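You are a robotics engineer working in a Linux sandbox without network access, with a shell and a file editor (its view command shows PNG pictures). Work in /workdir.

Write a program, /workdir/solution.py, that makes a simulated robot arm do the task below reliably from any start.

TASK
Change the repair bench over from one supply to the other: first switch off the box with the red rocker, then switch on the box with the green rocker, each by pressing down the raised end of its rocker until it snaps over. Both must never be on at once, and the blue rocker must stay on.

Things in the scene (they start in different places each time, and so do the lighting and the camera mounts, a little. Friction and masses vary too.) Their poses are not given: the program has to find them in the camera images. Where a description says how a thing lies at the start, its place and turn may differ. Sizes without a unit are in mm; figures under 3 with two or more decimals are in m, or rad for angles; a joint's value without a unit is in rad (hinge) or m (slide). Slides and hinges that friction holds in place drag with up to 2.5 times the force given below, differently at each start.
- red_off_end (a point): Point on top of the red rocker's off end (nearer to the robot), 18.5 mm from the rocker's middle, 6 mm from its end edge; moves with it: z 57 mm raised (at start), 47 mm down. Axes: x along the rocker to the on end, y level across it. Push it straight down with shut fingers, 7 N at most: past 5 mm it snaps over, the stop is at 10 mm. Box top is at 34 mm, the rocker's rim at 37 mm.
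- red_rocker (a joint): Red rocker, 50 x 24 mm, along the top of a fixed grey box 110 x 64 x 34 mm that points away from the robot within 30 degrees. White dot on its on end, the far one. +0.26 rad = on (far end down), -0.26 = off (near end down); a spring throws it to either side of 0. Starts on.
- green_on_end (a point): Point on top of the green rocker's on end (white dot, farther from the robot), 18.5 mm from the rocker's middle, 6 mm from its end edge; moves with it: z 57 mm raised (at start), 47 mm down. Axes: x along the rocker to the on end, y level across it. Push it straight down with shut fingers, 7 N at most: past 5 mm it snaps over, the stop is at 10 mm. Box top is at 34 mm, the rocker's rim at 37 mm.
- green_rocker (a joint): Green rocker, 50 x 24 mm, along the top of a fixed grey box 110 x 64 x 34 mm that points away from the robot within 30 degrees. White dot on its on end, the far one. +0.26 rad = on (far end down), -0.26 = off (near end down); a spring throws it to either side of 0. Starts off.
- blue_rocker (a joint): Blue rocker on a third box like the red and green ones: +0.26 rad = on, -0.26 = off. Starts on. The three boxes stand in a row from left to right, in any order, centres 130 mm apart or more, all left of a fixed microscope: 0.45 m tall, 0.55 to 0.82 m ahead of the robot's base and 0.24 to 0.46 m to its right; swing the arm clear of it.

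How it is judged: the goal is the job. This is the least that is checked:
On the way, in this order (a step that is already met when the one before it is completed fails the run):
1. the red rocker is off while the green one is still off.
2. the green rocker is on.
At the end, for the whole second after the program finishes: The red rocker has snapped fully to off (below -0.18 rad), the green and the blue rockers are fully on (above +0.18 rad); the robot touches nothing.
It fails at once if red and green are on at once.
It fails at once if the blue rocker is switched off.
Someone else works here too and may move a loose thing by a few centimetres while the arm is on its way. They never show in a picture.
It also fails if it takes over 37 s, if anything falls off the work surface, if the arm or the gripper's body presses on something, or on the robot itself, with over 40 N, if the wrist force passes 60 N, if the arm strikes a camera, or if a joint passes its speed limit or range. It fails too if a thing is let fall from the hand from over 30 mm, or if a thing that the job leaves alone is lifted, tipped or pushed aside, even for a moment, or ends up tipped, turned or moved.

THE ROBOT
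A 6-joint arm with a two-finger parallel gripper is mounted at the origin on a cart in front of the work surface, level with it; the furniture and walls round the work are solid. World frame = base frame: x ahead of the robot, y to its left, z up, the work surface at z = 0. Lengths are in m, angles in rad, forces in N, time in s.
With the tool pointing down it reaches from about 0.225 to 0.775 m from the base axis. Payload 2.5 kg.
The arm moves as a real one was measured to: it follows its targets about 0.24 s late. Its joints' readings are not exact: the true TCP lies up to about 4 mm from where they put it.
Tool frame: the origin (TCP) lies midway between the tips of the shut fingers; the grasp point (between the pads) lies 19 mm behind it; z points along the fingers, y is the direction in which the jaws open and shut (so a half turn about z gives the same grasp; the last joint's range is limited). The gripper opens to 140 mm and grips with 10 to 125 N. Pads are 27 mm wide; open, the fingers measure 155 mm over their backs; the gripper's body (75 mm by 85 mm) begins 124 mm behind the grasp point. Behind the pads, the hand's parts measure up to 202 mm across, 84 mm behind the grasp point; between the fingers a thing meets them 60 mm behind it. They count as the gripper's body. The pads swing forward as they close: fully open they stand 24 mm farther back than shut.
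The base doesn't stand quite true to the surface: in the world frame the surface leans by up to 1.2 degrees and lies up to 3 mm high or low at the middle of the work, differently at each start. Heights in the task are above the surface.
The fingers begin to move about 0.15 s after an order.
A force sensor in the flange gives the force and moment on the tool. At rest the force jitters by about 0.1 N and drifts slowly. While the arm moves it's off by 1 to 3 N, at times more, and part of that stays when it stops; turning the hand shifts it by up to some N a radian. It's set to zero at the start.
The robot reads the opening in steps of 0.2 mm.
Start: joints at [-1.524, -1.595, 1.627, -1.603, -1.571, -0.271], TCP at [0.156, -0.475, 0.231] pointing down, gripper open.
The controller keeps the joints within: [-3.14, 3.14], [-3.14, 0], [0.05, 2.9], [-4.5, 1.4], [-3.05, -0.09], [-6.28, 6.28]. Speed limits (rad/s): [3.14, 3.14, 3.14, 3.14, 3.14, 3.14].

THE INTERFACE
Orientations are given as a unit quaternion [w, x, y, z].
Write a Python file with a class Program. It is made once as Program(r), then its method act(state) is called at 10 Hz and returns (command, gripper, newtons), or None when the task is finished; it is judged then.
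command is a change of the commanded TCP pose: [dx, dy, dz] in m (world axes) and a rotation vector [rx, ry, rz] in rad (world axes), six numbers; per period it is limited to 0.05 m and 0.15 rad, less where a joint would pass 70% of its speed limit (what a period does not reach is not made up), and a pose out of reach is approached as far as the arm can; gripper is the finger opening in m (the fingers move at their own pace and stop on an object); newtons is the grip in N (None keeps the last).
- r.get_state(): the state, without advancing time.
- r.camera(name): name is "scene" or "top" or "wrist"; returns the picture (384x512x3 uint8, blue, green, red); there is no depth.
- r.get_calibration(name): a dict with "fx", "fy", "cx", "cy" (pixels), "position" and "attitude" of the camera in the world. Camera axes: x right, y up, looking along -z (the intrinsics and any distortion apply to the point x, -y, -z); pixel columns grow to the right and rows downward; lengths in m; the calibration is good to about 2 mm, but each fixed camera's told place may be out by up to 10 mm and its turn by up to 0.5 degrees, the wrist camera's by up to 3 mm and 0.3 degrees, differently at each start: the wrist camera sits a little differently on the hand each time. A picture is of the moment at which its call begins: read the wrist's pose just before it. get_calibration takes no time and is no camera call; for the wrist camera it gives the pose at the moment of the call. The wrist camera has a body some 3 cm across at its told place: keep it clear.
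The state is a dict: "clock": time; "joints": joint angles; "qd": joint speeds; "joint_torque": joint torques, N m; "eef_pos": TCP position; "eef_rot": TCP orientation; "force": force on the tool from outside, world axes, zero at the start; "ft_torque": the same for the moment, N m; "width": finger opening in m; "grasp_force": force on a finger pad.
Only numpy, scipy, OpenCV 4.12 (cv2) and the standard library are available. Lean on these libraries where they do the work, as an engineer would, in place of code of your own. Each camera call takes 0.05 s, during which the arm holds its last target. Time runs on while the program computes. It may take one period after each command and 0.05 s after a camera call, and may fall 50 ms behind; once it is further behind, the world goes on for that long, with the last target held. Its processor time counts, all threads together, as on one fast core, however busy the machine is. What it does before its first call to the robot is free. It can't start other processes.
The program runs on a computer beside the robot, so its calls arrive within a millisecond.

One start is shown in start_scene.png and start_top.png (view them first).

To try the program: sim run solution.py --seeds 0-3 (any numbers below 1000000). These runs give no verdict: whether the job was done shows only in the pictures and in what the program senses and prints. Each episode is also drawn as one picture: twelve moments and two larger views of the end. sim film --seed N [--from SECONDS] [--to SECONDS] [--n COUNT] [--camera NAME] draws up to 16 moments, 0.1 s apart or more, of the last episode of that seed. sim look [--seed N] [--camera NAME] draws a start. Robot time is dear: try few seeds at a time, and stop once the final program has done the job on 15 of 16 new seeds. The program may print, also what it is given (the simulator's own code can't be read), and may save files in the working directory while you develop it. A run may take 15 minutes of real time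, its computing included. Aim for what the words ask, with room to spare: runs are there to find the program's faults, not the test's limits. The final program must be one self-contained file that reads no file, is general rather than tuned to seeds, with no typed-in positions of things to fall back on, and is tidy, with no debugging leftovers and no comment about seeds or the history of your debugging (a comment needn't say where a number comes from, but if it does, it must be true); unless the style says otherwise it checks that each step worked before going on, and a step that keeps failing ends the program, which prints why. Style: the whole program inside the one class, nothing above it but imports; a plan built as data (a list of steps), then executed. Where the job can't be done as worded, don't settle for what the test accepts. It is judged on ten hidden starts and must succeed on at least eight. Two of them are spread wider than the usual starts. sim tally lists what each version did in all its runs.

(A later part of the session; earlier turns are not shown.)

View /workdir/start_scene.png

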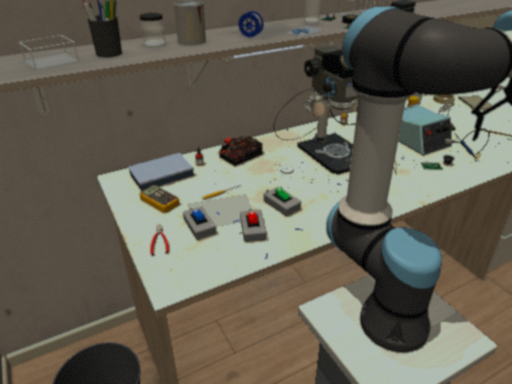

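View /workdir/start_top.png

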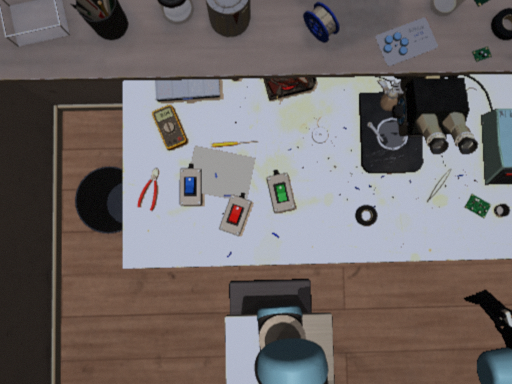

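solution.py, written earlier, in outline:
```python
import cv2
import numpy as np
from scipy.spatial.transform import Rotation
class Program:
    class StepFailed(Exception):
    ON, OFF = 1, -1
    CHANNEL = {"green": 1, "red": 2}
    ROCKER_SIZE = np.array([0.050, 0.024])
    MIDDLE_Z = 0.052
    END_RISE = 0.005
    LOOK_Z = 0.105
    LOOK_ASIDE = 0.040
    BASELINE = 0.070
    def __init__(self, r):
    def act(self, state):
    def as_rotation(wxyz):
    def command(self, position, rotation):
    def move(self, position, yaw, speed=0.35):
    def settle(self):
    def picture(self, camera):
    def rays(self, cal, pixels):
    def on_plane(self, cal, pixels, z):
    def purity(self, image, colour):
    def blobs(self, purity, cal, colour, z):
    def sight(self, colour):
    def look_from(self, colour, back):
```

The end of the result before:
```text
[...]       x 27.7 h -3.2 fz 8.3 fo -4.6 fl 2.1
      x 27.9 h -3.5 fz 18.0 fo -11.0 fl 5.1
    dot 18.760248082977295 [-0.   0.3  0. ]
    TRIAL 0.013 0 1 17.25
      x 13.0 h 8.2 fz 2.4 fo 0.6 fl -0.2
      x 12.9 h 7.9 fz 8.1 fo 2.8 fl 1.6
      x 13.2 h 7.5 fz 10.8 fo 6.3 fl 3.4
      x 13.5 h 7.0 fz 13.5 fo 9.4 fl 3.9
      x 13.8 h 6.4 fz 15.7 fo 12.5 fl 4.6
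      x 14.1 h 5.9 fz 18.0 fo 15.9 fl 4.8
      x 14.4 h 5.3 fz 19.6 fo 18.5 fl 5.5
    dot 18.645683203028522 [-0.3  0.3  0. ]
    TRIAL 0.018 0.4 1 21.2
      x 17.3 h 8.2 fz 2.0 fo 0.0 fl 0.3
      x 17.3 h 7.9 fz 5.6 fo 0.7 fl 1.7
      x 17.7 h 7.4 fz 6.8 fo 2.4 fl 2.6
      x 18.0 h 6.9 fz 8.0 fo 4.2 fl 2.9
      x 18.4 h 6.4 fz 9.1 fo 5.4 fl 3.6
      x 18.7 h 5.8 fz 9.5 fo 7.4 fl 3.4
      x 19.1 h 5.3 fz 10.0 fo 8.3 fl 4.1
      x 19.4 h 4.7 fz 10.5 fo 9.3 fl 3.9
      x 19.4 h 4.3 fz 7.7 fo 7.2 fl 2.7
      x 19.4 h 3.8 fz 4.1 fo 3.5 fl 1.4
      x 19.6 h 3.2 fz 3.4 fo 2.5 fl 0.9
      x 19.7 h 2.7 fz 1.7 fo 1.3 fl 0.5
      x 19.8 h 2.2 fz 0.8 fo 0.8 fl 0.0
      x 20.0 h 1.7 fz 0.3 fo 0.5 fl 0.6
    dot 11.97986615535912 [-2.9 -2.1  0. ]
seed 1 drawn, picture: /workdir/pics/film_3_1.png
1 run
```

```bash
cd /workdir; cat > solution.py <<'E'
import cv2
import numpy as np
from scipy.spatial.transform import Rotation


class Program:
    """Changes the bench supply over: red rocker off, then green rocker on.

    The top camera finds the rockers roughly. Two wrist views of a rocker's white dot fix it in
    space, the shut fingers press its raised end under force watch, and a last wrist view must
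    show the dot thrown over before the plan goes on. Steps are generators of motion commands.
    Lengths are in m, forces in N.
    """

    class StepFailed(Exception):
        """A step did not do what it should."""

    ON, OFF = 1, -1
    ATTEMPTS = 3
    UP = np.array([0.0, 0.0, 1.0])

    # Rocker geometry; "middle" is the middle of its top when it stands level.
    ROCKER_SIZE = np.array([0.050, 0.024])
    MIDDLE_Z = 0.052
    DOT_ALONG = 0.0172      # from the middle towards the on end, halfway between the two states
    DOT_THROW = 0.0035      # the dot lies this much farther out when on, and nearer when off
    DOT_RISE = 0.005        # and this much lower when on, and higher when off
    EDGE_RISE = 0.0075      # height of the raised end's edge above the middle

    # Vision
    CHANNEL = {"green": 1, "red": 2}
    MIN_PURITY = {"green": 0.19, "red": 0.36}
    MAX_MISFIT = 0.9
    FINGER_BLACK = 28
    PAD_HALF_WIDTH = 0.0135
    LOOK_Z = 0.105
    LOOK_ASIDE = 0.040      # keeps the fingers out of the camera's line of sight
    BASELINE = 0.070

    # Free motion
    PERIOD = 0.1
    SPEED = 0.45
    TURN_SPEED = 1.35
    REACH = (0.225, 0.775)
    GATE = np.array([0.40, -0.125, 0.20])   # way in from the start, well short of the microscope
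    GATE_YAW = 0.5

    # Pressing
    TOUCH_OUT = 0.0185      # fingertips' distance from the middle as they meet the raised end
    OUTWARD = 1.0           # the end swings outward about as far as it sinks
    HEIGHT_DOUBT = 0.006
    STROKE = 0.0083         # from first touch: past the dead centre, short of the stop
    PRESS_STEP = 0.0005
    TOUCH_FORCE = 1.5
    MAX_FORCE = 6.5

    def __init__(self, r):
        self.r = r
        self.state = r.get_state()
        self.adopt_measured_pose()
        self.candidates = {}
        self.rockers = {}
        plan = [
            (self.survey, "red"),
            (self.survey, "green"),
            (self.move, self.GATE, self.GATE_YAW),
            (self.locate, "red", self.ON),
            (self.switch, "red", self.OFF),
            (self.locate, "green", self.OFF),
            (self.switch, "green", self.ON),
        ]
        self.commands = self.execute(plan)

    def act(self, state):
        self.state = state
        command = next(self.commands, None)
        return None if command is None else (command, 0.0, 40.0)

    def execute(self, plan):
        """Runs the steps in order; one that keeps failing ends the program."""
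        for step, *args in plan:
            for attempt in range(1, self.ATTEMPTS + 1):
                try:
                    yield from step(*args)
                    break
                except self.StepFailed as why:
                    print(f"{step.__name__}, attempt {attempt}: {why}")
            else:
                print(f"Stopped: {step.__name__} kept failing.")
                return
        print("Done: red is off, green is on.")

    # ---- Steps ----

    def survey(self, colour):
        """Lists the rocker-shaped patches of this colour within reach, likeliest first."""
        yield np.zeros(6)
        image, cal = self.picture("top")
        patches = self.patches(self.purity(image, colour), cal, colour)
        self.candidates[colour] = [
            p for p in patches if self.REACH[0] < np.linalg.norm(p["middle"][:2]) < self.REACH[1]]
        if not self.candidates[colour]:
            raise self.StepFailed(f"the top camera shows no {colour} rocker")

    def locate(self, colour, state):
        """Fixes a rocker in space by triangulating its dot from two wrist views."""
        candidates = self.candidates[colour]
        rough = candidates[0]
        candidates.append(candidates.pop(0))
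        first = yield from self.look(colour, rough, self.BASELINE)
        second = yield from self.look(colour, first)

        offset = self.column_offset([first["image"], second["image"]], second["cal"])
        origins = [view["cal"]["position"] for view in (first, second)]
        rays = [self.rays(view["cal"], view["dot"] - offset)[0] for view in (first, second)]
        ranges = np.linalg.lstsq(np.c_[rays[0], -rays[1]], origins[1] - origins[0], rcond=None)[0]
        dot = origins[1] + ranges[1] * rays[1]
        middle = dot - self.dot_from_middle(second["axis"], state)
        if abs(middle[2] - self.MIDDLE_Z) > 0.02:
            raise self.StepFailed(f"the {colour} patch is not at a rocker's height")
        self.rockers[colour] = dict(middle=middle, axis=second["axis"], offset=offset, seen_from=first)

    def switch(self, colour, state):
        """Presses a rocker over to this state and checks by its dot that it got there."""
        rocker = self.rockers[colour]
        peak = yield from self.press(rocker, state)
        view = yield from self.look(colour, rocker["seen_from"])
        expected = rocker["middle"] + self.dot_from_middle(rocker["axis"], state)
        dot = self.on_plane(view["cal"], view["dot"] - rocker["offset"], expected[2])[0]
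        short = state * (expected - dot) @ rocker["axis"]
        report = f"peak force {peak:.1f} N, dot {1000 * short:.1f} mm short of its place"
        if short > 0.5 * self.DOT_THROW:
            raise self.StepFailed(f"the {colour} rocker did not snap over ({report})")
        print(f"The {colour} rocker snapped over ({report}).")

    # ---- Motion ----

    def press(self, rocker, state):
        """Pushes the raised end down and withdraws; returns the peak downward force.

        The pads grip the rocker, so the fingertips ride outward with its end as it sinks:
        held to a vertical line they would jam it by friction.
        """
        out = state * rocker["axis"]
        edge = rocker["middle"] + self.TOUCH_OUT * out + self.EDGE_RISE * self.UP
        down = self.OUTWARD * out - self.UP
        start = edge - self.HEIGHT_DOUBT * down
        yaw = self.hand_yaw(rocker)
        yield from self.move(start, yaw)
        yield from self.settle()

        free_forces = [self.state["force"][2]]
        floor = edge[2] - self.HEIGHT_DOUBT - self.STROKE
        touched, peak = False, 0.0
        for _ in range(60):
            force = self.state["force"][2] - np.median(free_forces)
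            height = self.state["eef_pos"][2]
            peak = max(peak, force)
            if not touched and force > self.TOUCH_FORCE:
                touched, floor = True, max(floor, height - self.STROKE)
            if not touched:
                free_forces.append(self.state["force"][2])
            if force > self.MAX_FORCE or height < floor + 0.0003:
                break
            sink = min(self.PRESS_STEP, self.position[2] - floor)
            yield self.command(self.position + sink * down, self.rotation)

        yield self.command(self.position - 0.004 * down, self.rotation)
        yield from self.move(start + 0.005 * self.UP, yaw)
        return peak

    def look(self, colour, rocker, back=0.0):
        """Takes the wrist camera over a rocker, or `back` nearer the robot; returns what it sees."""
        left = np.cross(self.UP, rocker["axis"])
        place = rocker["middle"] - back * rocker["axis"] - self.LOOK_ASIDE * left
        yield from self.move(np.r_[place[:2], self.LOOK_Z], self.hand_yaw(rocker))
        yield from self.settle()
        return self.sight(colour, rocker["middle"])

    def move(self, position, yaw):
        """Eases along a straight line to a pose with the tool pointing down."""
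        start, facing = self.position, self.rotation
        turn = (Rotation.from_euler("xz", [np.pi, yaw]) * facing.inv()).as_rotvec()
        distance = np.linalg.norm(position - start)
        seconds = max(1.5 * distance / self.SPEED, 1.5 * np.linalg.norm(turn) / self.TURN_SPEED,
                      2.0 * np.sqrt(distance), self.PERIOD)
        for t in np.linspace(0, 1, int(np.ceil(seconds / self.PERIOD)) + 1)[1:]:
            share = t * t * (3 - 2 * t)
            yield self.command(start + share * (position - start), Rotation.from_rotvec(share * turn) * facing)

    def settle(self):
        """Waits until the arm has caught up with its target."""
        for _ in range(15):
            yield np.zeros(6)
            turn = self.as_rotation(self.state["eef_rot"]) * self.rotation.inv()
            if np.linalg.norm(self.state["eef_pos"] - self.position) < 0.0005 and turn.magnitude() < 0.01:
                return
        self.adopt_measured_pose()
        raise self.StepFailed("the arm did not reach its target")

    def command(self, position, rotation):
        """Makes this pose the target and returns the change from the last target."""
        change = np.r_[position - self.position, (rotation * self.rotation.inv()).as_rotvec()]
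        self.position, self.rotation = position, rotation
        return change

    def adopt_measured_pose(self):
        self.position = np.array(self.state["eef_pos"])
        self.rotation = self.as_rotation(self.state["eef_rot"])

    @staticmethod
    def hand_yaw(rocker):
        """Fingertips lie across the rocker; the camera is on the left, away from the microscope."""
        return np.arctan2(rocker["axis"][1], rocker["axis"][0]) + np.pi / 2

    # ---- Vision ----

    def picture(self, camera):
        cal = self.r.get_calibration(camera)
        return self.r.camera(camera), cal

    def purity(self, image, colour):
        """How far the colour's channel stands above the other two, whatever the brightness."""
        channels = list(cv2.split(cv2.GaussianBlur(image.astype(np.float32), (0, 0), 0.6)))
        own = channels.pop(self.CHANNEL[colour])
        return (own - np.maximum(*channels)) / (own + 15)

    def patches(self, purity, cal, colour):
        """Patches of the colour with a rocker's size and shape, best fit first."""
        mask = (purity > self.MIN_PURITY[colour]).astype(np.uint8)
        found = []
        for contour in cv2.findContours(mask, cv2.RETR_EXTERNAL, cv2.CHAIN_APPROX_NONE)[0]:
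            if cv2.contourArea(contour) < 30:
                continue
            outline = self.on_plane(cal, contour[:, 0], self.MIDDLE_Z)[:, :2].astype(np.float32)
            centre, size, degrees = cv2.minAreaRect(outline)
            heading = np.radians(degrees + (90 if size[0] < size[1] else 0))
            axis = np.array([np.cos(heading), np.sin(heading), 0.0])
            middle = np.r_[centre, self.MIDDLE_Z]
            fill = cv2.contourArea(outline) / np.prod(size)
            misfit = np.abs(np.sort(size)[::-1] / self.ROCKER_SIZE - 1).sum() + 1 - fill
            if misfit < self.MAX_MISFIT:
                found.append(dict(middle=middle, axis=axis if axis @ middle > 0 else -axis,
                                  misfit=misfit, hull=cv2.convexHull(contour)))
        return sorted(found, key=lambda patch: patch["misfit"])

    def sight(self, colour, near):
        """The rocker near this place in a new wrist picture, with the pixel of its dot."""
        image, cal = self.picture("wrist")
        purity = self.purity(image, colour)
        for patch in self.patches(purity, cal, colour):
            if np.linalg.norm(patch["middle"] - near) > 0.08:
                continue
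            inside = cv2.fillConvexPoly(np.zeros(purity.shape, np.uint8), patch["hull"], 1)
            inside = cv2.erode(inside, np.ones((3, 3), np.uint8)) > 0
            pale = inside & (purity < 0.5 * np.median(purity[inside]))
            _, _, stats, centroids = cv2.connectedComponentsWithStats(pale.astype(np.uint8))
            for label in 1 + np.argsort(-stats[1:, cv2.CC_STAT_AREA]):
                spot = self.on_plane(cal, centroids[label], self.MIDDLE_Z)[0]
                stray = np.linalg.norm(spot - patch["middle"] - self.DOT_ALONG * patch["axis"])
                if stats[label, cv2.CC_STAT_AREA] >= 8 and stray < 0.008:
                    return dict(patch, image=image, cal=cal, dot=centroids[label])
        raise self.StepFailed(f"the wrist camera shows no {colour} rocker with a dot")

    def column_offset(self, images, cal):
        """The wrist camera's sideways error as a pixel shift, read off the shut fingertips.

        The fingers are what stays black in every image. The shift is zero if they are unclear.
        """
        hand = self.as_rotation(self.state["eef_rot"])
        pad = self.state["eef_pos"] + hand.apply([self.PAD_HALF_WIDTH, 0, -0.02])
        x, y, z = self.as_rotation(cal["attitude"]).inv().apply(pad - cal["position"])
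        column, row = cal["cx"] - cal["fx"] * x / z, cal["cy"] + cal["fy"] * y / z
        left, top = int(column) - 25, int(row) - 15
        black = np.max(images, axis=(0, 3))[top:top + 30, left:left + 51] < self.FINGER_BLACK
        centres = [left + np.flatnonzero(line).mean() for line in black if 12 <= line.sum() <= 24]
        if len(centres) < 5 or abs(np.median(centres) - column) > 8:
            return np.zeros(2)
        return np.array([np.median(centres) - column, 0.0])

    # ---- Geometry ----

    def dot_from_middle(self, axis, state):
        return (self.DOT_ALONG + state * self.DOT_THROW) * axis - state * self.DOT_RISE * self.UP

    def rays(self, cal, pixels):
        u, v = np.atleast_2d(pixels).T
        in_camera = np.c_[(u - cal["cx"]) / cal["fx"], (cal["cy"] - v) / cal["fy"], -np.ones(len(u))]
        return self.as_rotation(cal["attitude"]).apply(in_camera)

    def on_plane(self, cal, pixels, z):
        rays = self.rays(cal, pixels)
        return cal["position"] + rays * (z - cal["position"][2]) / rays[:, 2:]

    @staticmethod
    def as_rotation(wxyz):
        return Rotation.from_quat(np.roll(wxyz, -1))
E
cat > dbg.txt <<'E'

Base=Program
class Program(Base):
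    def __init__(s,r):
        s.pics=[]; super().__init__(r)
    def picture(s,c):
        o=super().picture(c); s.pics.append((c,*o,s.state)); return o
    def act(s,st):
        o=super().act(st)
        if o is None:
            import pickle; pickle.dump(s.pics,open('/workdir/dev/pics_%d.pkl'%int(s.pics[0][2]['position'][0]*1e6),'wb'))
            print({k:[round(p['misfit'],2) for p in v] for k,v in s.candidates.items()})
        return o
    def press(s,k,state):
        g=super().press(k,state); out=state*k['axis']; L=[]
        try:
            while True:
                c=next(g); e=s.state['eef_pos']-k['middle']; f=s.state['force']
                L.append((e@out*1000,e[2]*1000,f[2],f@out,c[2])); yield c
        except StopIteration as x:
            L=np.array(L); i=np.flatnonzero(abs(L[:,4]+s.PRESS_STEP)<1e-6)[0]; L=L[i:]; L[:,2:4]-=np.median(L[:5,2:4],0)
            print('mid',np.round(k['middle']*1000,1),'off',k['offset'].round(1),'t',round(s.state['clock'],1))
            j=np.argmax(L[:,2]>1.2)
            for n,q in (('h ',1),('fz',2),('fo',3)): print(n,' '.join('%4.1f'%v for v in L[max(j-1,0):,q]))
            return x.value
E
cat solution.py dbg.txt > dbg.py; sim run dbg.py --seeds 1-3
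```

```text
seed 1: ran (22.2 s)
  peaks (forces smoothed over 0.04 s; joint_speed as a share of its limit): {'wrist_N': 3.47, 'joint_speed': 0.36}
  printed:
    mid [477.2  82.5  49.6] off [0. 0.] t 10.7
    h   7.7  7.2  6.9  6.4  5.9  5.3  4.8  4.3  3.8  3.3  2.7  2.2  1.7  1.2  0.7  0.2 -0.3 -0.7 -0.9 -0.9  0.3  3.0
    fz  0.2  2.0  3.1  2.7  3.0  2.4  1.7  1.6  1.4  0.6  0.6  0.8  0.7  0.7  0.0 -0.4 -0.3  0.3 -0.1 -0.4 -0.3 -0.9
    fo -0.5 -1.4 -1.2 -1.0 -1.0 -0.9 -1.0 -1.2 -1.3 -0.9 -0.9 -0.9 -0.6  0.1  0.2 -0.1 -0.0 -0.2 -0.1 -0.2 -0.2 -0.3
    The red rocker snapped over (peak force 3.1 N, dot -0.5 mm short of its place).
    mid [417.  310.3  50.7] off [0. 0.] t 19.8
    h   6.7  6.2  5.7  5.2  4.7  4.2  3.7  3.2  2.7  2.2  1.7  1.2  0.7  0.2 -0.3 -0.8 -1.3 -1.7 -1.9 -1.9 -0.7  2.0
    fz -0.1  2.7  2.7  2.5  2.0  1.7  1.3  1.7  1.4  1.2  1.0  0.6  0.7  0.5 -0.2 -0.1 -0.3  0.7 -0.1  0.1 -0.5 -0.4
    fo  0.4 -1.7 -1.1 -0.8 -1.2 -1.2 -1.0 -0.6 -0.4 -1.1 -0.6 -0.1  0.1  0.7  0.7  0.6  0.2  0.4  0.5  0.7  0.8  0.4
    The green rocker snapped over (peak force 2.6 N, dot -0.3 mm short of its place).
    Done: red is off, green is on.
    {'red': [np.float64(0.42)], 'green': [np.float64(0.42)]}
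seed 2: ran (20.9 s)
  peaks (forces smoothed over 0.04 s; joint_speed as a share of its limit): {'wrist_N': 3.34, 'joint_speed': 0.29}
  printed:
    mid [ 398.3 -185.1   45.4] off [-2.  0.] t 9.7
    h   6.7  6.4  5.9  5.4  4.9  4.4  3.8  3.3  2.8  2.3  1.7  1.2  0.7  0.2 -0.3 -0.8 -1.3 -1.6 -1.7 -0.5  2.2
    fz  0.6  3.1  3.1  2.3  2.4  2.5  1.6  1.3  0.8  0.4  0.3  0.3 -0.1 -0.4 -0.2 -0.1 -0.3 -0.4 -0.2 -0.7 -0.9
    fo -0.2 -0.6 -0.6 -0.4 -1.2 -1.3 -1.3 -0.7 -0.9 -1.1 -0.9 -0.7 -0.6 -0.3 -0.2 -0.1 -0.0 -0.4  0.1 -0.1 -0.2
    The red rocker snapped over (peak force 3.1 N, dot -0.3 mm short of its place).
    mid [557.6  83.2  49.1] off [-2.  0.] t 18.4
    h   7.7  7.2  6.7  6.2  5.7  5.2  4.7  4.2  3.7  3.2  2.7  2.2  1.7  1.2  0.7  0.2 -0.3 -0.7 -0.9 -1.0  0.2  2.9
    fz  0.2  2.0  2.1  2.2  2.0  1.7  1.5  1.1  0.8  0.7  0.3  0.5 -0.1 -0.1  0.0 -0.5  0.1 -0.0  0.2 -0.4  0.4 -0.4
    fo  0.1 -0.8 -1.6 -1.0 -1.5 -1.5 -1.3 -1.1 -1.0 -1.0 -0.5 -0.5 -0.2 -0.3  0.4 -0.3  0.1 -0.3  0.1  0.2  0.4  1.0
    The green rocker snapped over (peak force 2.0 N, dot -0.6 mm short of its place).
    Done: red is off, green is on.
    {'red': [np.float64(0.33)], 'green': [np.float64(0.42)]}
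seed 3: ran (21.8 s)
  peaks (forces smoothed over 0.04 s; joint_speed as a share of its limit): {'wrist_N': 3.36, 'joint_speed': 0.23}
  printed:
    mid [422.6  81.4  48.3] off [-2.5  0. ] t 10.8
    h   3.7  3.4  3.0  2.4  1.9  1.4  0.9  0.3 -0.2 -0.7 -1.2 -1.8 -2.3 -2.8 -3.3 -3.8 -4.3 -4.6 -4.8 -4.8 -3.5 -1.2  2.6
    fz -0.7  2.7  2.4  2.2  1.4  1.0  0.9  0.4  1.1  0.5  0.6  0.3 -0.0 -0.2 -0.1 -0.6 -0.5 -0.2 -0.3 -0.8  0.2 -1.0 -1.1
    fo  0.1 -1.2 -0.9 -0.9 -1.2 -2.1 -1.7 -1.0 -0.7 -0.6 -0.8 -0.3  0.1 -0.3 -0.1  0.0 -0.5  0.1 -0.0  0.2  0.7  0.4 -0.0
    The red rocker snapped over (peak force 3.0 N, dot -0.6 mm short of its place).
    mid [615.3 146.   50.1] off [-2.5  0. ] t 19.4
    h   7.2  6.7  6.3  5.8  5.3  4.8  4.2  3.7  3.2  2.7  2.2  1.7  1.2  0.7  0.2 -0.3 -0.8 -1.2 -1.4 -1.4 -0.3  2.5
    fz  0.1  2.7  2.6  2.1  1.8  1.7  1.5  1.6  1.1  0.9  1.2  0.7  0.9 -0.0 -0.3 -0.1 -0.2 -0.2 -0.2 -0.4 -0.9 -0.0
    fo -0.1 -2.2 -1.9 -2.0 -2.0 -1.4 -1.4 -1.6 -1.5 -1.1 -0.6 -0.3 -0.3 -0.1  0.2  0.1 -0.2 -0.2 -0.5 -0.2  0.1  0.3
    The green rocker snapped over (peak force 2.7 N, dot -0.5 mm short of its place).
    Done: red is off, green is on.
    {'red': [np.float64(0.29)], 'green': [np.float64(0.36)]}
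seed 1 drawn, picture: /workdir/pics/film_6_1.png
seed 2 drawn, picture: /workdir/pics/film_6_2.png
seed 3 drawn, picture: /workdir/pics/film_6_3.png
3 run
```

```bash
cd /workdir; cat > an.py <<'E'
import pickle,glob,os,cv2,numpy as np,sys
from solution import Program
p=Program.__new__(Program)
rows=[]
for f in sorted(glob.glob('dev/pics_*.pkl'),key=os.path.getmtime)[-int(sys.argv[1]):]:
    P=[q for q in pickle.load(open(f,'rb')) if q[0]=='wrist']; row=[]
    for i,(c,im,cal,st) in enumerate(P[:6]):
        col='red' if i<3 else 'green'
        p.picture=lambda c:(im,cal)
        v=p.sight(col,np.r_[(st['eef_pos'][:2]+cal['position'][:2])/2,.052]) if i%3 else None
        if v is None:
            pa=p.patches(p.purity(im,col),cal,col)[0]; v=p.sight(col,pa['middle'])
        x,y=v['dot'].astype(int); c=cv2.resize(im[y-20:y+20,x-45:x+15],None,fx=5,fy=5,interpolation=0)
        cv2.drawMarker(c,tuple(((v['dot']-[x-45,y-20]+.5)*5).astype(int).tolist()),(255,0,0),0,10); row.append(c)
        print(col,round(v['misfit'],2),v['dot'].round(2),end=' | ')
    print(); rows.append(np.hstack(row))
    if len(sys.argv)>2: print(np.max([P[0][1],P[1][1]],axis=(0,3))[200:226:3,246:274])
cv2.imwrite('m.png',np.vstack(rows))
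E
python3 -c "
import numpy as np,sys; np.set_printoptions(linewidth=200); sys.argv=['',3,1]; exec(open('an.py').read())"
```

View /workdir/m.png

View /workdir/pics/film_6_2.png

```text
red 0.21 [340.86 175.3 ] | red 0.17 [283.08 165.95] | red 0.19 [276.76 167.  ] | green 0.22 [334.78 172.09] | green 0.18 [278.98 165.58] | green 0.21 [285.   164.24] | 
[[238 235 237 234 235 236 237 236 236 235 237 237 236 234 235 237 236 236 237 235 235 236 235 238 237 232 232 232]
 [234 235 236 236 235 236 236 235 235 236 235 236 236 234 236 235 236 237 236 235 236 235 233 235 235 236 235 238]
 [236 234 235 236 235 236 236 236 236 236 240 237 238 237 236 239 239 239 238 239 238 239 239 236 237 236 238 236]
 [236 233 234 234 237 236 228 156  37   3  12  12   8   9  13  37  40  15   9   7   7   7   2  24 100 207 238 237]
 [234 235 235 235 236 236 215 132  31   6  12   8  12   2   7   6  17  12  16  13  12  11  14   5  49 193 238 235]
 [234 234 235 234 235 237 197  91  18   5  12  12   7  16   8  12   6  14  11  11   5   7   2   6  20 104 206 236]
 [234 234 233 233 235 238 184  60  17  10  11  13  10  10   6   7  15   8   9   8  11   8  14  11   6  60 194 240]
 [232 234 235 234 236 238 188  58   7  10  11  12  11   9  12  11  12  13  13  12  14  16   1   5   6  15  99 206]
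 [232 232 233 233 237 241 180  44  10  11   5   8   4  13  11  11   9  10  10   9  16  13  10  11  11   3  59 195]]
red 0.22 [340.72 157.05] | red 0.11 [283.  165.5] | red 0.17 [276.35 166.59] | green 0.2 [341.32 159.57] | green 0.1 [279.1  165.54] | green 0.17 [285.   164.24] | 
[[102 105 110 107 103 106 104 105 106 105 106 108 105 106 104 105 105 108 111 104 108 101 104 106 108 106 108 106]
 [102 107 102 102 104 104 104 106 105 106 105 108 111 107 107 104 105 107 106 107 106 104 108 103 106 105 103 110]
 [105 103 103  99 104 103  82  44  39  39  37  33  35  43  57  55  42  36  35  38  35  35  35  61  97 103 108 110]
 [102 100 103 101 108  96  62  18   9  15  16   7  14  12  14  10  14  12  15  17  17  11  15  19  68 101 109 102]
 [103 103 104 104 102  91  53  13  11  13  17  10  16  11   8  11  14  11  11  13  15  14  12  13  38  79 107 103]
 [101  98 106 115 113  85  40  12  14  12  13   8  16   7  12  10  13  14   9   9   7  11  12  14  17  67  96 105]
 [244 244 244 246 249 211  85  10  12  10  11  14  12  15  14  17   8  11  15  12  12  16  10  13  17  73 214 250]
 [243 244 244 244 248 201  63  11   6  14  14  12   8  10  15  19  16  16   9  12  10  12  13   9  10  51 195 248]
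 [246 247 248 249 255 201  51   7   9  12  17  15  12  16  11  14  10  14   9  16  16  10  11  14  12  17 102 231]]
red 0.22 [338.42 177.45] | red 0.13 [282.1  166.52] | red 0.15 [275.43 167.8 ] | green 0.1 [341.58 181.25] | green 0.17 [279. 165.] | green 0.21 [284.93 163.72] | 
[[226 230 230 231 230 228 229 227 227 227 227 226 228 229 229 228 228 230 231 234 228 209 208 209 211 212 215 215]
 [231 230 231 231 228 230 227 227 229 229 229 227 228 229 230 228 231 230 230 229 230 232 218 214 211 206 201 196]
 [229 230 231 233 223 204 204 205 203 195 188 199 220 206 183 185 188 186 189 188 199 220 233 231 232 231 232 234]
 [230 232 233 201 117  42  37  38  41  38  37  37  41  39  38  43  40  37  38  43  42 106 199 233 231 229 230 232]
 [231 229 232 175  73  39  38  35  41  43  37  39  37  40  41  42  43  42  39  40  36  71 189 233 234 229 231 233]
 [230 229 231 172  54  35  36  39  37  37  38  40  36  42  41  39  39  38  39  37  39  52 141 217 235 232 233 233]
 [229 230 207 129  40  34  32  35  38  35  36  41  38  36  41  36  38  40  33  38  38  35  90 194 235 234 231 232]
 [227 228 185  88  34  31  32  38  37  33  37  30  39  37  34  33  37  35  35  42  36  34  63 186 234 233 231 231]
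 [228 224 167  61  25  32  35  32  35  31  34  33  38  35  37  31  31  38  37  37  33  34  38  97 200 231 230 230]]
```

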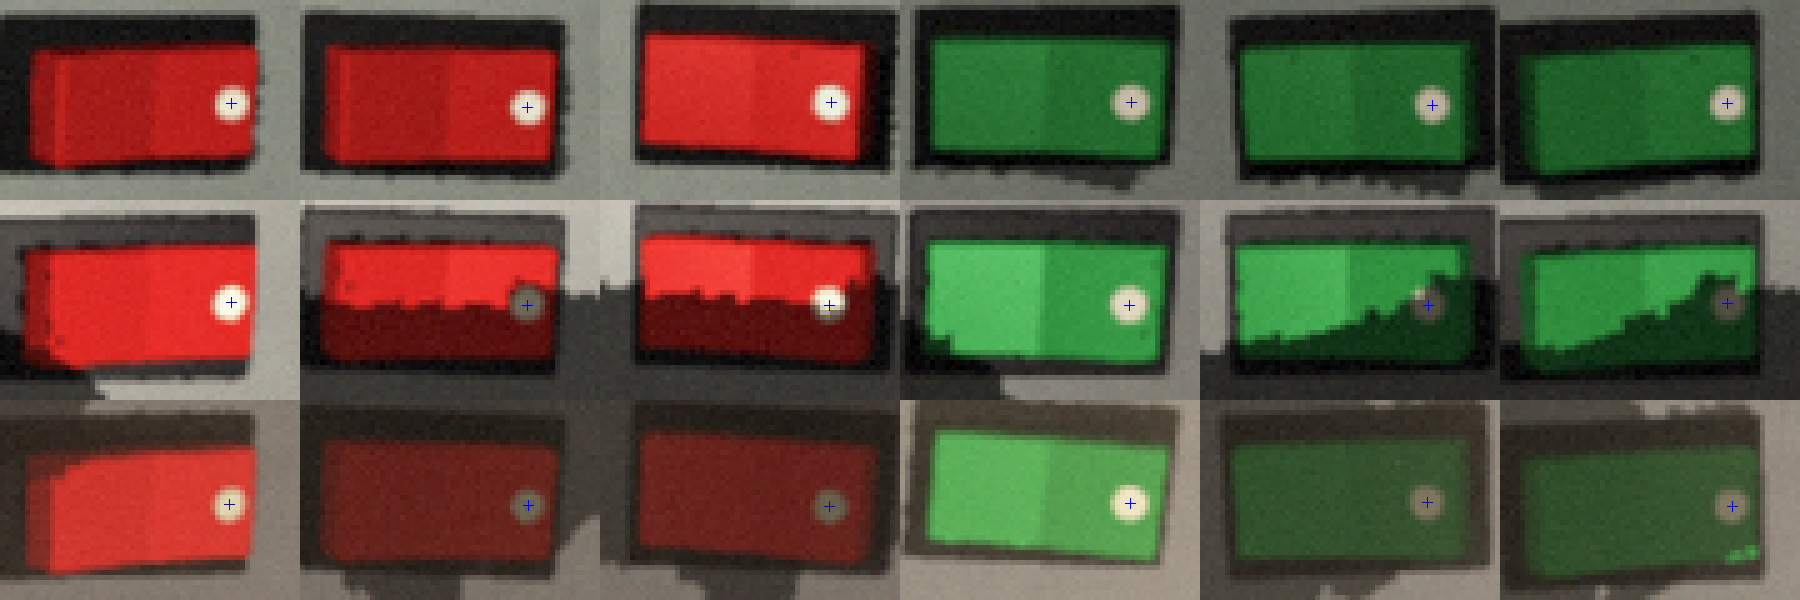

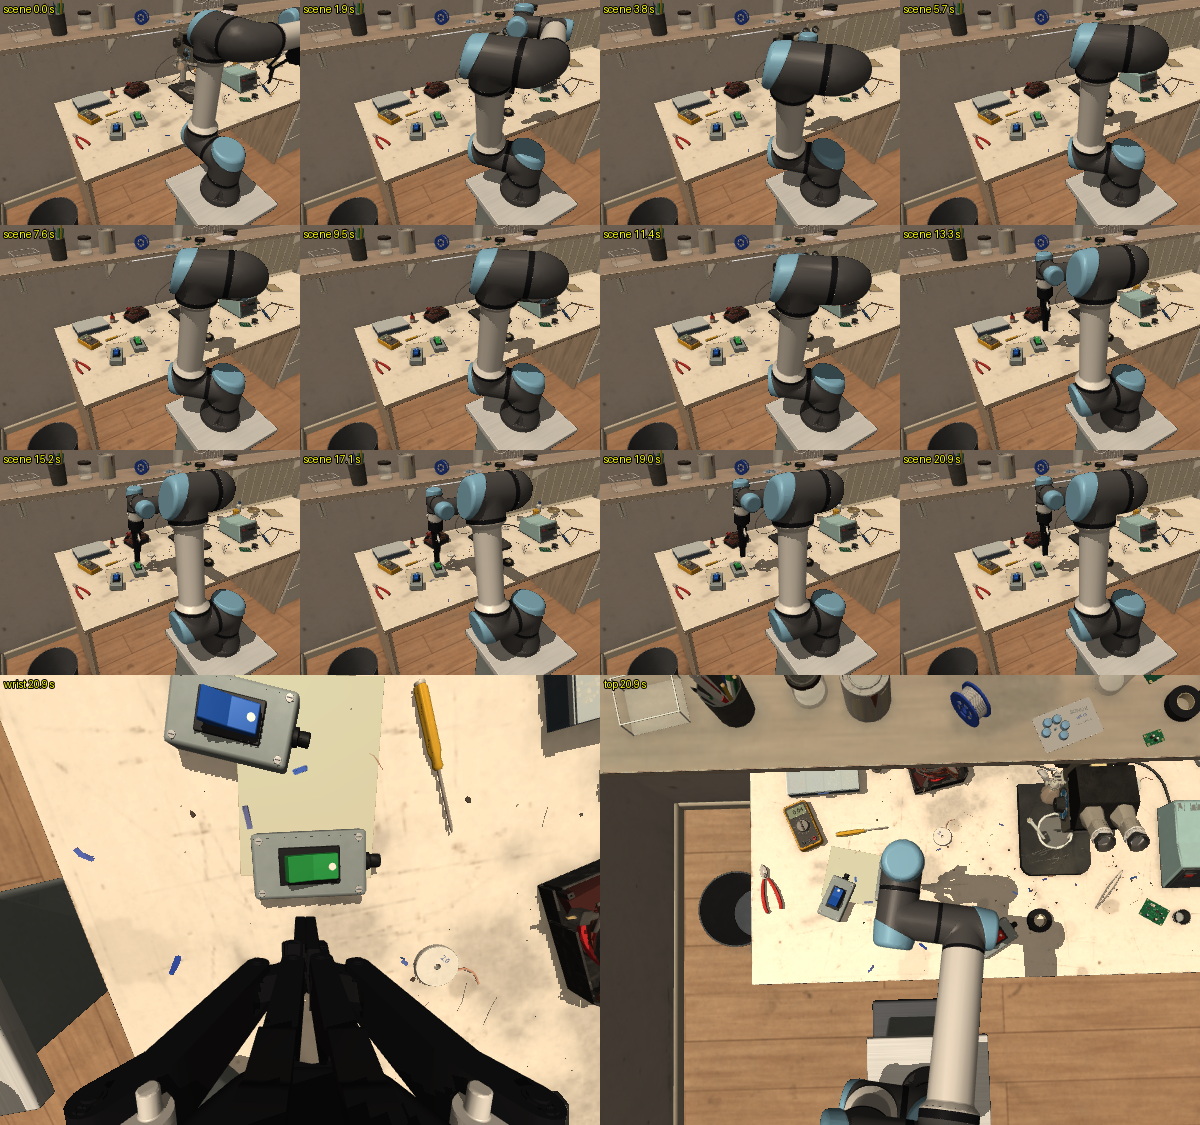

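```bash
cd /workdir; python3 - <<'E'
s=open('solution.py').read()
def rep(a,b):
    global s
    assert s.count(a)==1,a
    s=s.replace(a,b)
rep("EDGE_RISE = 0.0075 ","EDGE_RISE = 0.0065 ")
rep("    FINGER_BLACK = 28\n","    FINGER_CONTRAST = 18\n")
rep("BASELINE = 0.070","BASELINE = 0.080")
rep("TOUCH_OUT = 0.0185 ","TOUCH_OUT = 0.0175 ")
rep("HEIGHT_DOUBT = 0.006","HEIGHT_DOUBT = 0.009")
rep("STROKE = 0.0083 ","STROKE = 0.0080 ")
rep("TOUCH_FORCE = 1.5","TOUCH_FORCE = 1.2       # against the stroke, mean of two readings")
rep("""        black = np.max(images, axis=(0, 3))[top:top + 30, left:left + 51] < self.FINGER_BLACK
""","""        window = np.max(images, axis=(0, 3))[top:top + 30, left:left + 51]
        black = window < np.percentile(window, 10) + self.FINGER_CONTRAST
""")
rep("""        self.rockers[colour] = dict(middle=middle, axis=second["axis"], offset=offset, seen_from=first)
""","""        self.rockers[colour] = dict(middle=middle, axis=second["axis"], edge_z=middle[2] + self.EDGE_RISE,
                                    offset=offset, seen_from=first)
""")
rep("""        held to a vertical line they would jam it by friction.
""","""        held to a vertical line they would jam it by friction. The height at which the end
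        was felt is kept for a further attempt.
""")
a=s.index('        edge = rocker["middle"] + self.TOUCH_OUT'); b=s.index("        down = self.OUTWARD")
s=s[:a]+'        edge = np.r_[(rocker["middle"] + self.TOUCH_OUT * out)[:2], rocker["edge_z"]]\n'+s[b:]
a=s.index('        free_forces = '); b=s.index("            sink = min")
s=s[:a]+'''        readings = [self.state["force"]]
        bias = readings[0]
        floor = edge[2] - self.HEIGHT_DOUBT - self.STROKE
        touched, peak = False, 0.0
        for _ in range(70):
            height = self.state["eef_pos"][2]
            if not touched:
                bias = np.median(readings, axis=0)
                readings.append(self.state["force"])
                resistance = (bias - np.mean(readings[-2:], axis=0)) @ down / np.linalg.norm(down)
                if resistance > self.TOUCH_FORCE:
                    touched, floor = True, max(floor, height - self.STROKE)
                    rocker["edge_z"] = height
            peak = max(peak, self.state["force"][2] - bias[2])
            if peak > self.MAX_FORCE or height < floor + 0.0003:
                break
'''+s[b:]
rep("""self.rotation)

        yield self.command(self.position - 0.004""","""self.rotation)
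        if not touched:
            rocker["edge_z"] -= self.HEIGHT_DOUBT / 2

        yield self.command(self.position - 0.004""")
open('solution.py','w').write(s)
E
cat solution.py dbg.txt > dbg.py; sim run dbg.py --seeds 4-9
```

```text
seed 4: ran (21.0 s)
  peaks (forces smoothed over 0.04 s; joint_speed as a share of its limit): {'wrist_N': 3.89, 'joint_speed': 0.28}
  printed:
    mid [485.6  28.   50.5] off [-3.  0.] t 9.9
    h   9.7  9.3  9.0  8.5  7.9  7.4  6.9  6.3  5.8  5.3  4.8  4.3  3.7  3.2  2.7  2.2  1.8  1.5  1.5  2.7  5.3
    fz -0.6  2.3  3.2  2.9  2.4  2.4  1.6  1.1  0.6  0.4  0.6  0.5 -0.1  0.4  0.4 -0.2 -0.3 -0.1 -0.4 -0.3 -0.5
    fo -0.5 -1.7 -1.1 -0.8 -1.1 -1.1 -1.1 -0.9 -1.1 -1.2 -1.2 -0.8 -0.7 -0.5 -0.0  0.1  0.2  0.1  0.3  0.4  0.2
    The red rocker snapped over (peak force 3.4 N, dot -0.2 mm short of its place).
    mid [408.6 131.   50.5] off [-3.  0.] t 18.6
    h   9.7  9.2  8.7  8.2  7.7  7.2  6.7  6.2  5.7  5.2  4.7  4.2  3.7  3.2  2.7  2.2  1.7  1.4  1.4  2.6  5.2
    fz  0.2  3.1  2.5  2.7  2.2  2.1  2.1  1.6  1.5  1.6  0.9  0.6  0.6  0.6  0.6  0.3  0.6  0.4 -0.3 -0.8 -0.1
    fo -0.5 -2.4 -1.8 -2.0 -1.9 -2.2 -1.6 -1.7 -1.1 -1.4 -0.9 -0.5 -0.6 -0.3 -0.6 -0.2 -0.2  0.0 -0.0  0.5 -0.7
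    The green rocker snapped over (peak force 3.1 N, dot -0.5 mm short of its place).
    Done: red is off, green is on.
    {'red': [np.float64(0.36)], 'green': [np.float64(0.35)]}
seed 5: ran (21.7 s)
  peaks (forces smoothed over 0.04 s; joint_speed as a share of its limit): {'wrist_N': 3.38, 'joint_speed': 0.31}
  printed:
    mid [527.3 244.6  50.5] off [-1.5  0. ] t 10.3
    h   8.2  8.0  7.5  7.0  6.5  6.0  5.4  4.9  4.4  3.8  3.3  2.8  2.2  1.7  1.2  0.7  0.3  0.1  0.1  1.4  4.1
    fz  1.1  3.6  2.7  2.7  2.4  1.9  1.7  1.6  1.1  1.3  1.0  1.1  0.5  0.2  0.6  0.1  0.3  0.3 -0.1 -0.2 -0.8
    fo -0.4 -1.4 -1.6 -1.5 -1.4 -2.1 -1.7 -1.2 -1.0 -0.3 -1.0 -0.6 -0.6 -0.1 -0.3 -0.2 -0.1  0.0  0.3  0.3  0.4
    The red rocker snapped over (peak force 3.6 N, dot -0.7 mm short of its place).
    mid [ 470.9 -110.8   43.7] off [-1.5  0. ] t 19.2
    h   9.2  8.7  8.2  7.7  7.2  6.7  6.2  5.7  5.2  4.7  4.2  3.7  3.2  2.7  2.2  1.7  1.2  0.9  0.9  2.1  4.7
    fz  0.5  3.0  2.7  2.4  2.6  1.6  0.9  1.5  1.2  1.6  1.1  0.5  1.1  0.7  0.2  0.5 -0.2  0.3 -0.0 -0.4 -0.5
    fo  0.6 -1.4 -1.9 -1.8 -1.8 -2.2 -0.9 -1.3 -0.5 -0.4 -0.7 -0.4 -0.3 -0.4  0.1  0.0  0.1 -0.0  0.1  0.1  0.1
    The green rocker snapped over (peak force 2.8 N, dot -0.6 mm short of its place).
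    Done: red is off, green is on.
    {'red': [np.float64(0.24)], 'green': [np.float64(0.32)]}
seed 6: ran (23.1 s)
  peaks (forces smoothed over 0.04 s; joint_speed as a share of its limit): {'wrist_N': 4.03, 'joint_speed': 0.26}
  printed:
    mid [414.8 177.6  55.7] off [-1.5  0. ] t 11.1
    h   5.2  4.8  4.5  4.0  3.4  2.9  2.4  1.9  1.4  0.8  0.3 -0.2 -0.7 -1.3 -1.8 -2.3 -2.7 -3.0 -3.0 -1.8  0.6  4.4
    fz  0.4  3.8  4.2  3.8  3.4  2.7  2.3  1.7  1.3  1.5  1.2  0.6  1.0  0.9  0.5  0.5  0.5  0.5  0.3 -0.4  0.0  0.3
    fo -0.1 -1.5 -1.3 -0.8 -0.8 -1.3 -1.5 -2.2 -1.8 -1.7 -1.0 -0.9 -0.7 -0.7 -0.7  0.1 -0.3 -0.2  0.0  0.3  0.2 -0.0
    The red rocker snapped over (peak force 4.1 N, dot -0.5 mm short of its place).
    mid [591.5 -12.9  52. ] off [-1.5  0. ] t 20.6
    h   5.7  5.2  4.8  4.2  3.7  3.2  2.7  2.2  1.7  1.2  0.7  0.2 -0.3 -0.8 -1.3 -1.8 -2.3 -2.6 -2.6 -1.5  0.9  4.7
    fz  0.0  1.9  1.8  1.7  1.8  1.5  0.8  1.1  0.6  0.7  0.6  0.2  0.4  0.3  0.2 -0.3  0.0  0.1 -0.2 -0.5 -0.5 -0.2
    fo -0.2 -1.1 -1.7 -1.4 -1.7 -1.5 -1.3 -1.0 -0.6 -0.5 -0.3 -0.1 -0.3  0.1  0.0  0.3  0.5  0.4  0.3  0.1  1.0  0.3
    The green rocker snapped over (peak force 2.1 N, dot -0.4 mm short of its place).
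    Done: red is off, green is on.
    {'red': [np.float64(0.2)], 'green': [np.float64(0.24)]}
seed 7: ran (22.5 s)
  peaks (forces smoothed over 0.04 s; joint_speed as a share of its limit): {'wrist_N': 3.69, 'joint_speed': 0.47}
  printed:
    mid [500.1 278.3  56.3] off [-4.  0.] t 11.3
    h   5.2  4.8  4.5  4.0  3.5  3.0  2.4  1.9  1.4  0.9  0.3 -0.2 -0.7 -1.3 -1.8 -2.3 -2.7 -3.0 -3.0 -1.8  0.6  4.4
    fz -0.9  3.0  3.2  2.6  2.4  2.3  2.0  1.3  1.1  1.1  1.0  0.4  0.5  0.5  0.0 -0.3 -0.5 -0.4 -0.1 -1.0 -1.1 -0.2
    fo -0.3 -1.4 -1.2 -1.1 -1.0 -1.0 -1.8 -1.5 -1.7 -0.7 -0.7 -0.5 -0.6 -0.5 -0.2 -0.1  0.1  0.3  0.1  0.0  0.6  1.0
    The red rocker snapped over (peak force 3.2 N, dot -0.7 mm short of its place).
    mid [507.3 160.3  52.3] off [-3.5  0. ] t 20.1
    h   7.7  7.2  6.7  6.2  5.7  5.2  4.7  4.2  3.7  3.2  2.7  2.2  1.7  1.2  0.7  0.2 -0.3 -0.6 -0.6  0.6  3.4
    fz -0.3  3.1  2.4  2.3  2.1  1.7  1.3  1.0  1.2  1.1  0.9 -0.4 -0.0  0.2 -0.3 -0.4 -0.4 -0.5 -0.6 -0.7 -0.3
    fo -0.2 -2.1 -2.5 -1.9 -1.9 -2.0 -1.9 -1.3 -1.3 -0.6 -1.0 -1.0 -0.1 -0.1 -0.1 -0.2  0.1 -0.6 -0.0  0.4 -0.1
    The green rocker snapped over (peak force 3.2 N, dot -0.8 mm short of its place).
    Done: red is off, green is on.
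    {'red': [np.float64(0.27)], 'green': [np.float64(0.37)]}
seed 8: ran (23.8 s)
  peaks (forces smoothed over 0.04 s; joint_speed as a share of its limit): {'wrist_N': 3.79, 'joint_speed': 0.43}
  printed:
    mid [ 466.7 -115.8   52. ] off [-4.  0.] t 11.1
    h   5.2  4.7  4.4  3.9  3.4  2.9  2.3  1.8  1.3  0.8  0.3 -0.2 -0.8 -1.3 -1.8 -2.3 -2.8 -3.2 -3.4 -3.4 -2.2  0.2  4.1
    fz -0.2  1.3  3.8  3.2  3.0  2.6  1.9  1.3  0.8  0.6  1.1  0.9  0.4  0.5  0.1 -0.0 -0.3 -0.3  0.2 -0.2 -0.1 -1.1 -0.4
    fo  0.0 -0.8 -1.0 -0.8 -0.5 -0.7 -1.2 -0.8 -1.3 -0.6 -1.0 -0.7 -0.5  0.1 -0.0  0.1  0.2  0.1  0.0  0.3  0.1  0.5  0.5
    The red rocker snapped over (peak force 3.8 N, dot -0.6 mm short of its place).
    mid [452.3 315.3  50.9] off [-4.  0.] t 21.4
    h   5.2  4.7  4.3  3.7  3.2  2.7  2.2  1.7  1.2  0.7  0.2 -0.3 -0.8 -1.3 -1.8 -2.3 -2.8 -3.0 -3.1 -1.9  0.5  4.4
    fz -0.2  2.3  2.4  2.4  1.3  1.6  1.0  1.0  0.5  0.2  0.3  0.1 -0.1 -0.2 -0.1  0.0 -0.3  0.2 -0.3 -0.5 -0.7 -0.6
    fo -0.5 -2.1 -1.9 -1.8 -1.2 -2.2 -2.0 -1.4 -1.7 -1.6 -1.0 -0.5 -0.5 -0.8 -0.5 -0.5 -0.3 -0.5 -0.3 -0.5 -0.1  0.5
    The green rocker snapped over (peak force 2.5 N, dot -0.6 mm short of its place).
    Done: red is off, green is on.
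    {'red': [np.float64(0.4)], 'green': [np.float64(0.36)]}
seed 9: ran (22.8 s)
  peaks (forces smoothed over 0.04 s; joint_speed as a share of its limit): {'wrist_N': 3.34, 'joint_speed': 0.36}
  printed:
    mid [484.1 326.7  47.8] off [-1.  0.] t 10.9
    h   6.7  6.4  6.0  5.5  5.0  4.5  3.9  3.4  2.8  2.3  1.8  1.2  0.7  0.2 -0.3 -0.8 -1.2 -1.4 -1.5 -0.2  2.6
    fz  0.2  3.3  3.3  2.8  2.8  2.3  1.6  1.2  1.2  1.2  1.0  1.2  0.3  0.3  0.4  0.1 -0.3 -0.0 -0.2 -0.6 -0.9
    fo  0.1 -1.5 -1.3 -0.8 -1.1 -0.8 -1.3 -0.9 -0.9 -1.1 -0.7 -0.8 -0.4  0.0  0.0 -0.2 -0.2  0.2  0.2  0.2  0.3
    The red rocker snapped over (peak force 3.4 N, dot -0.1 mm short of its place).
    mid [552.3 127.1  48.5] off [-1.  0.] t 20.4
    h   6.2  5.7  5.2  4.7  4.2  3.7  3.2  2.7  2.2  1.7  1.2  0.7  0.2 -0.3 -0.8 -1.3 -1.8 -2.1 -2.1 -1.0  1.3  5.1
    fz  0.5  2.4  2.2  1.9  1.6  1.1  1.3  1.2  1.3  1.2  0.9 -0.0  0.3  0.3 -0.3 -0.5  0.5  0.0 -0.5 -0.9 -1.0 -0.6
    fo -0.1 -1.3 -1.6 -1.7 -1.2 -1.2 -0.7 -0.8 -0.5 -1.0 -0.7 -0.6 -0.1  0.3  0.1  0.1  0.2  0.0  0.3  0.8  0.8  0.2
    The green rocker snapped over (peak force 2.4 N, dot -0.4 mm short of its place).
    Done: red is off, green is on.
    {'red': [np.float64(0.19)], 'green': [np.float64(0.38)]}
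seed 4 drawn, picture: /workdir/pics/film_12_4.png
seed 5 drawn, picture: /workdir/pics/film_12_5.png
seed 6 drawn, picture: /workdir/pics/film_12_6.png
seed 7 drawn, picture: /workdir/pics/film_12_7.png
seed 8 drawn, picture: /workdir/pics/film_12_8.png
seed 9 drawn, picture: /workdir/pics/film_12_9.png
6 run
```

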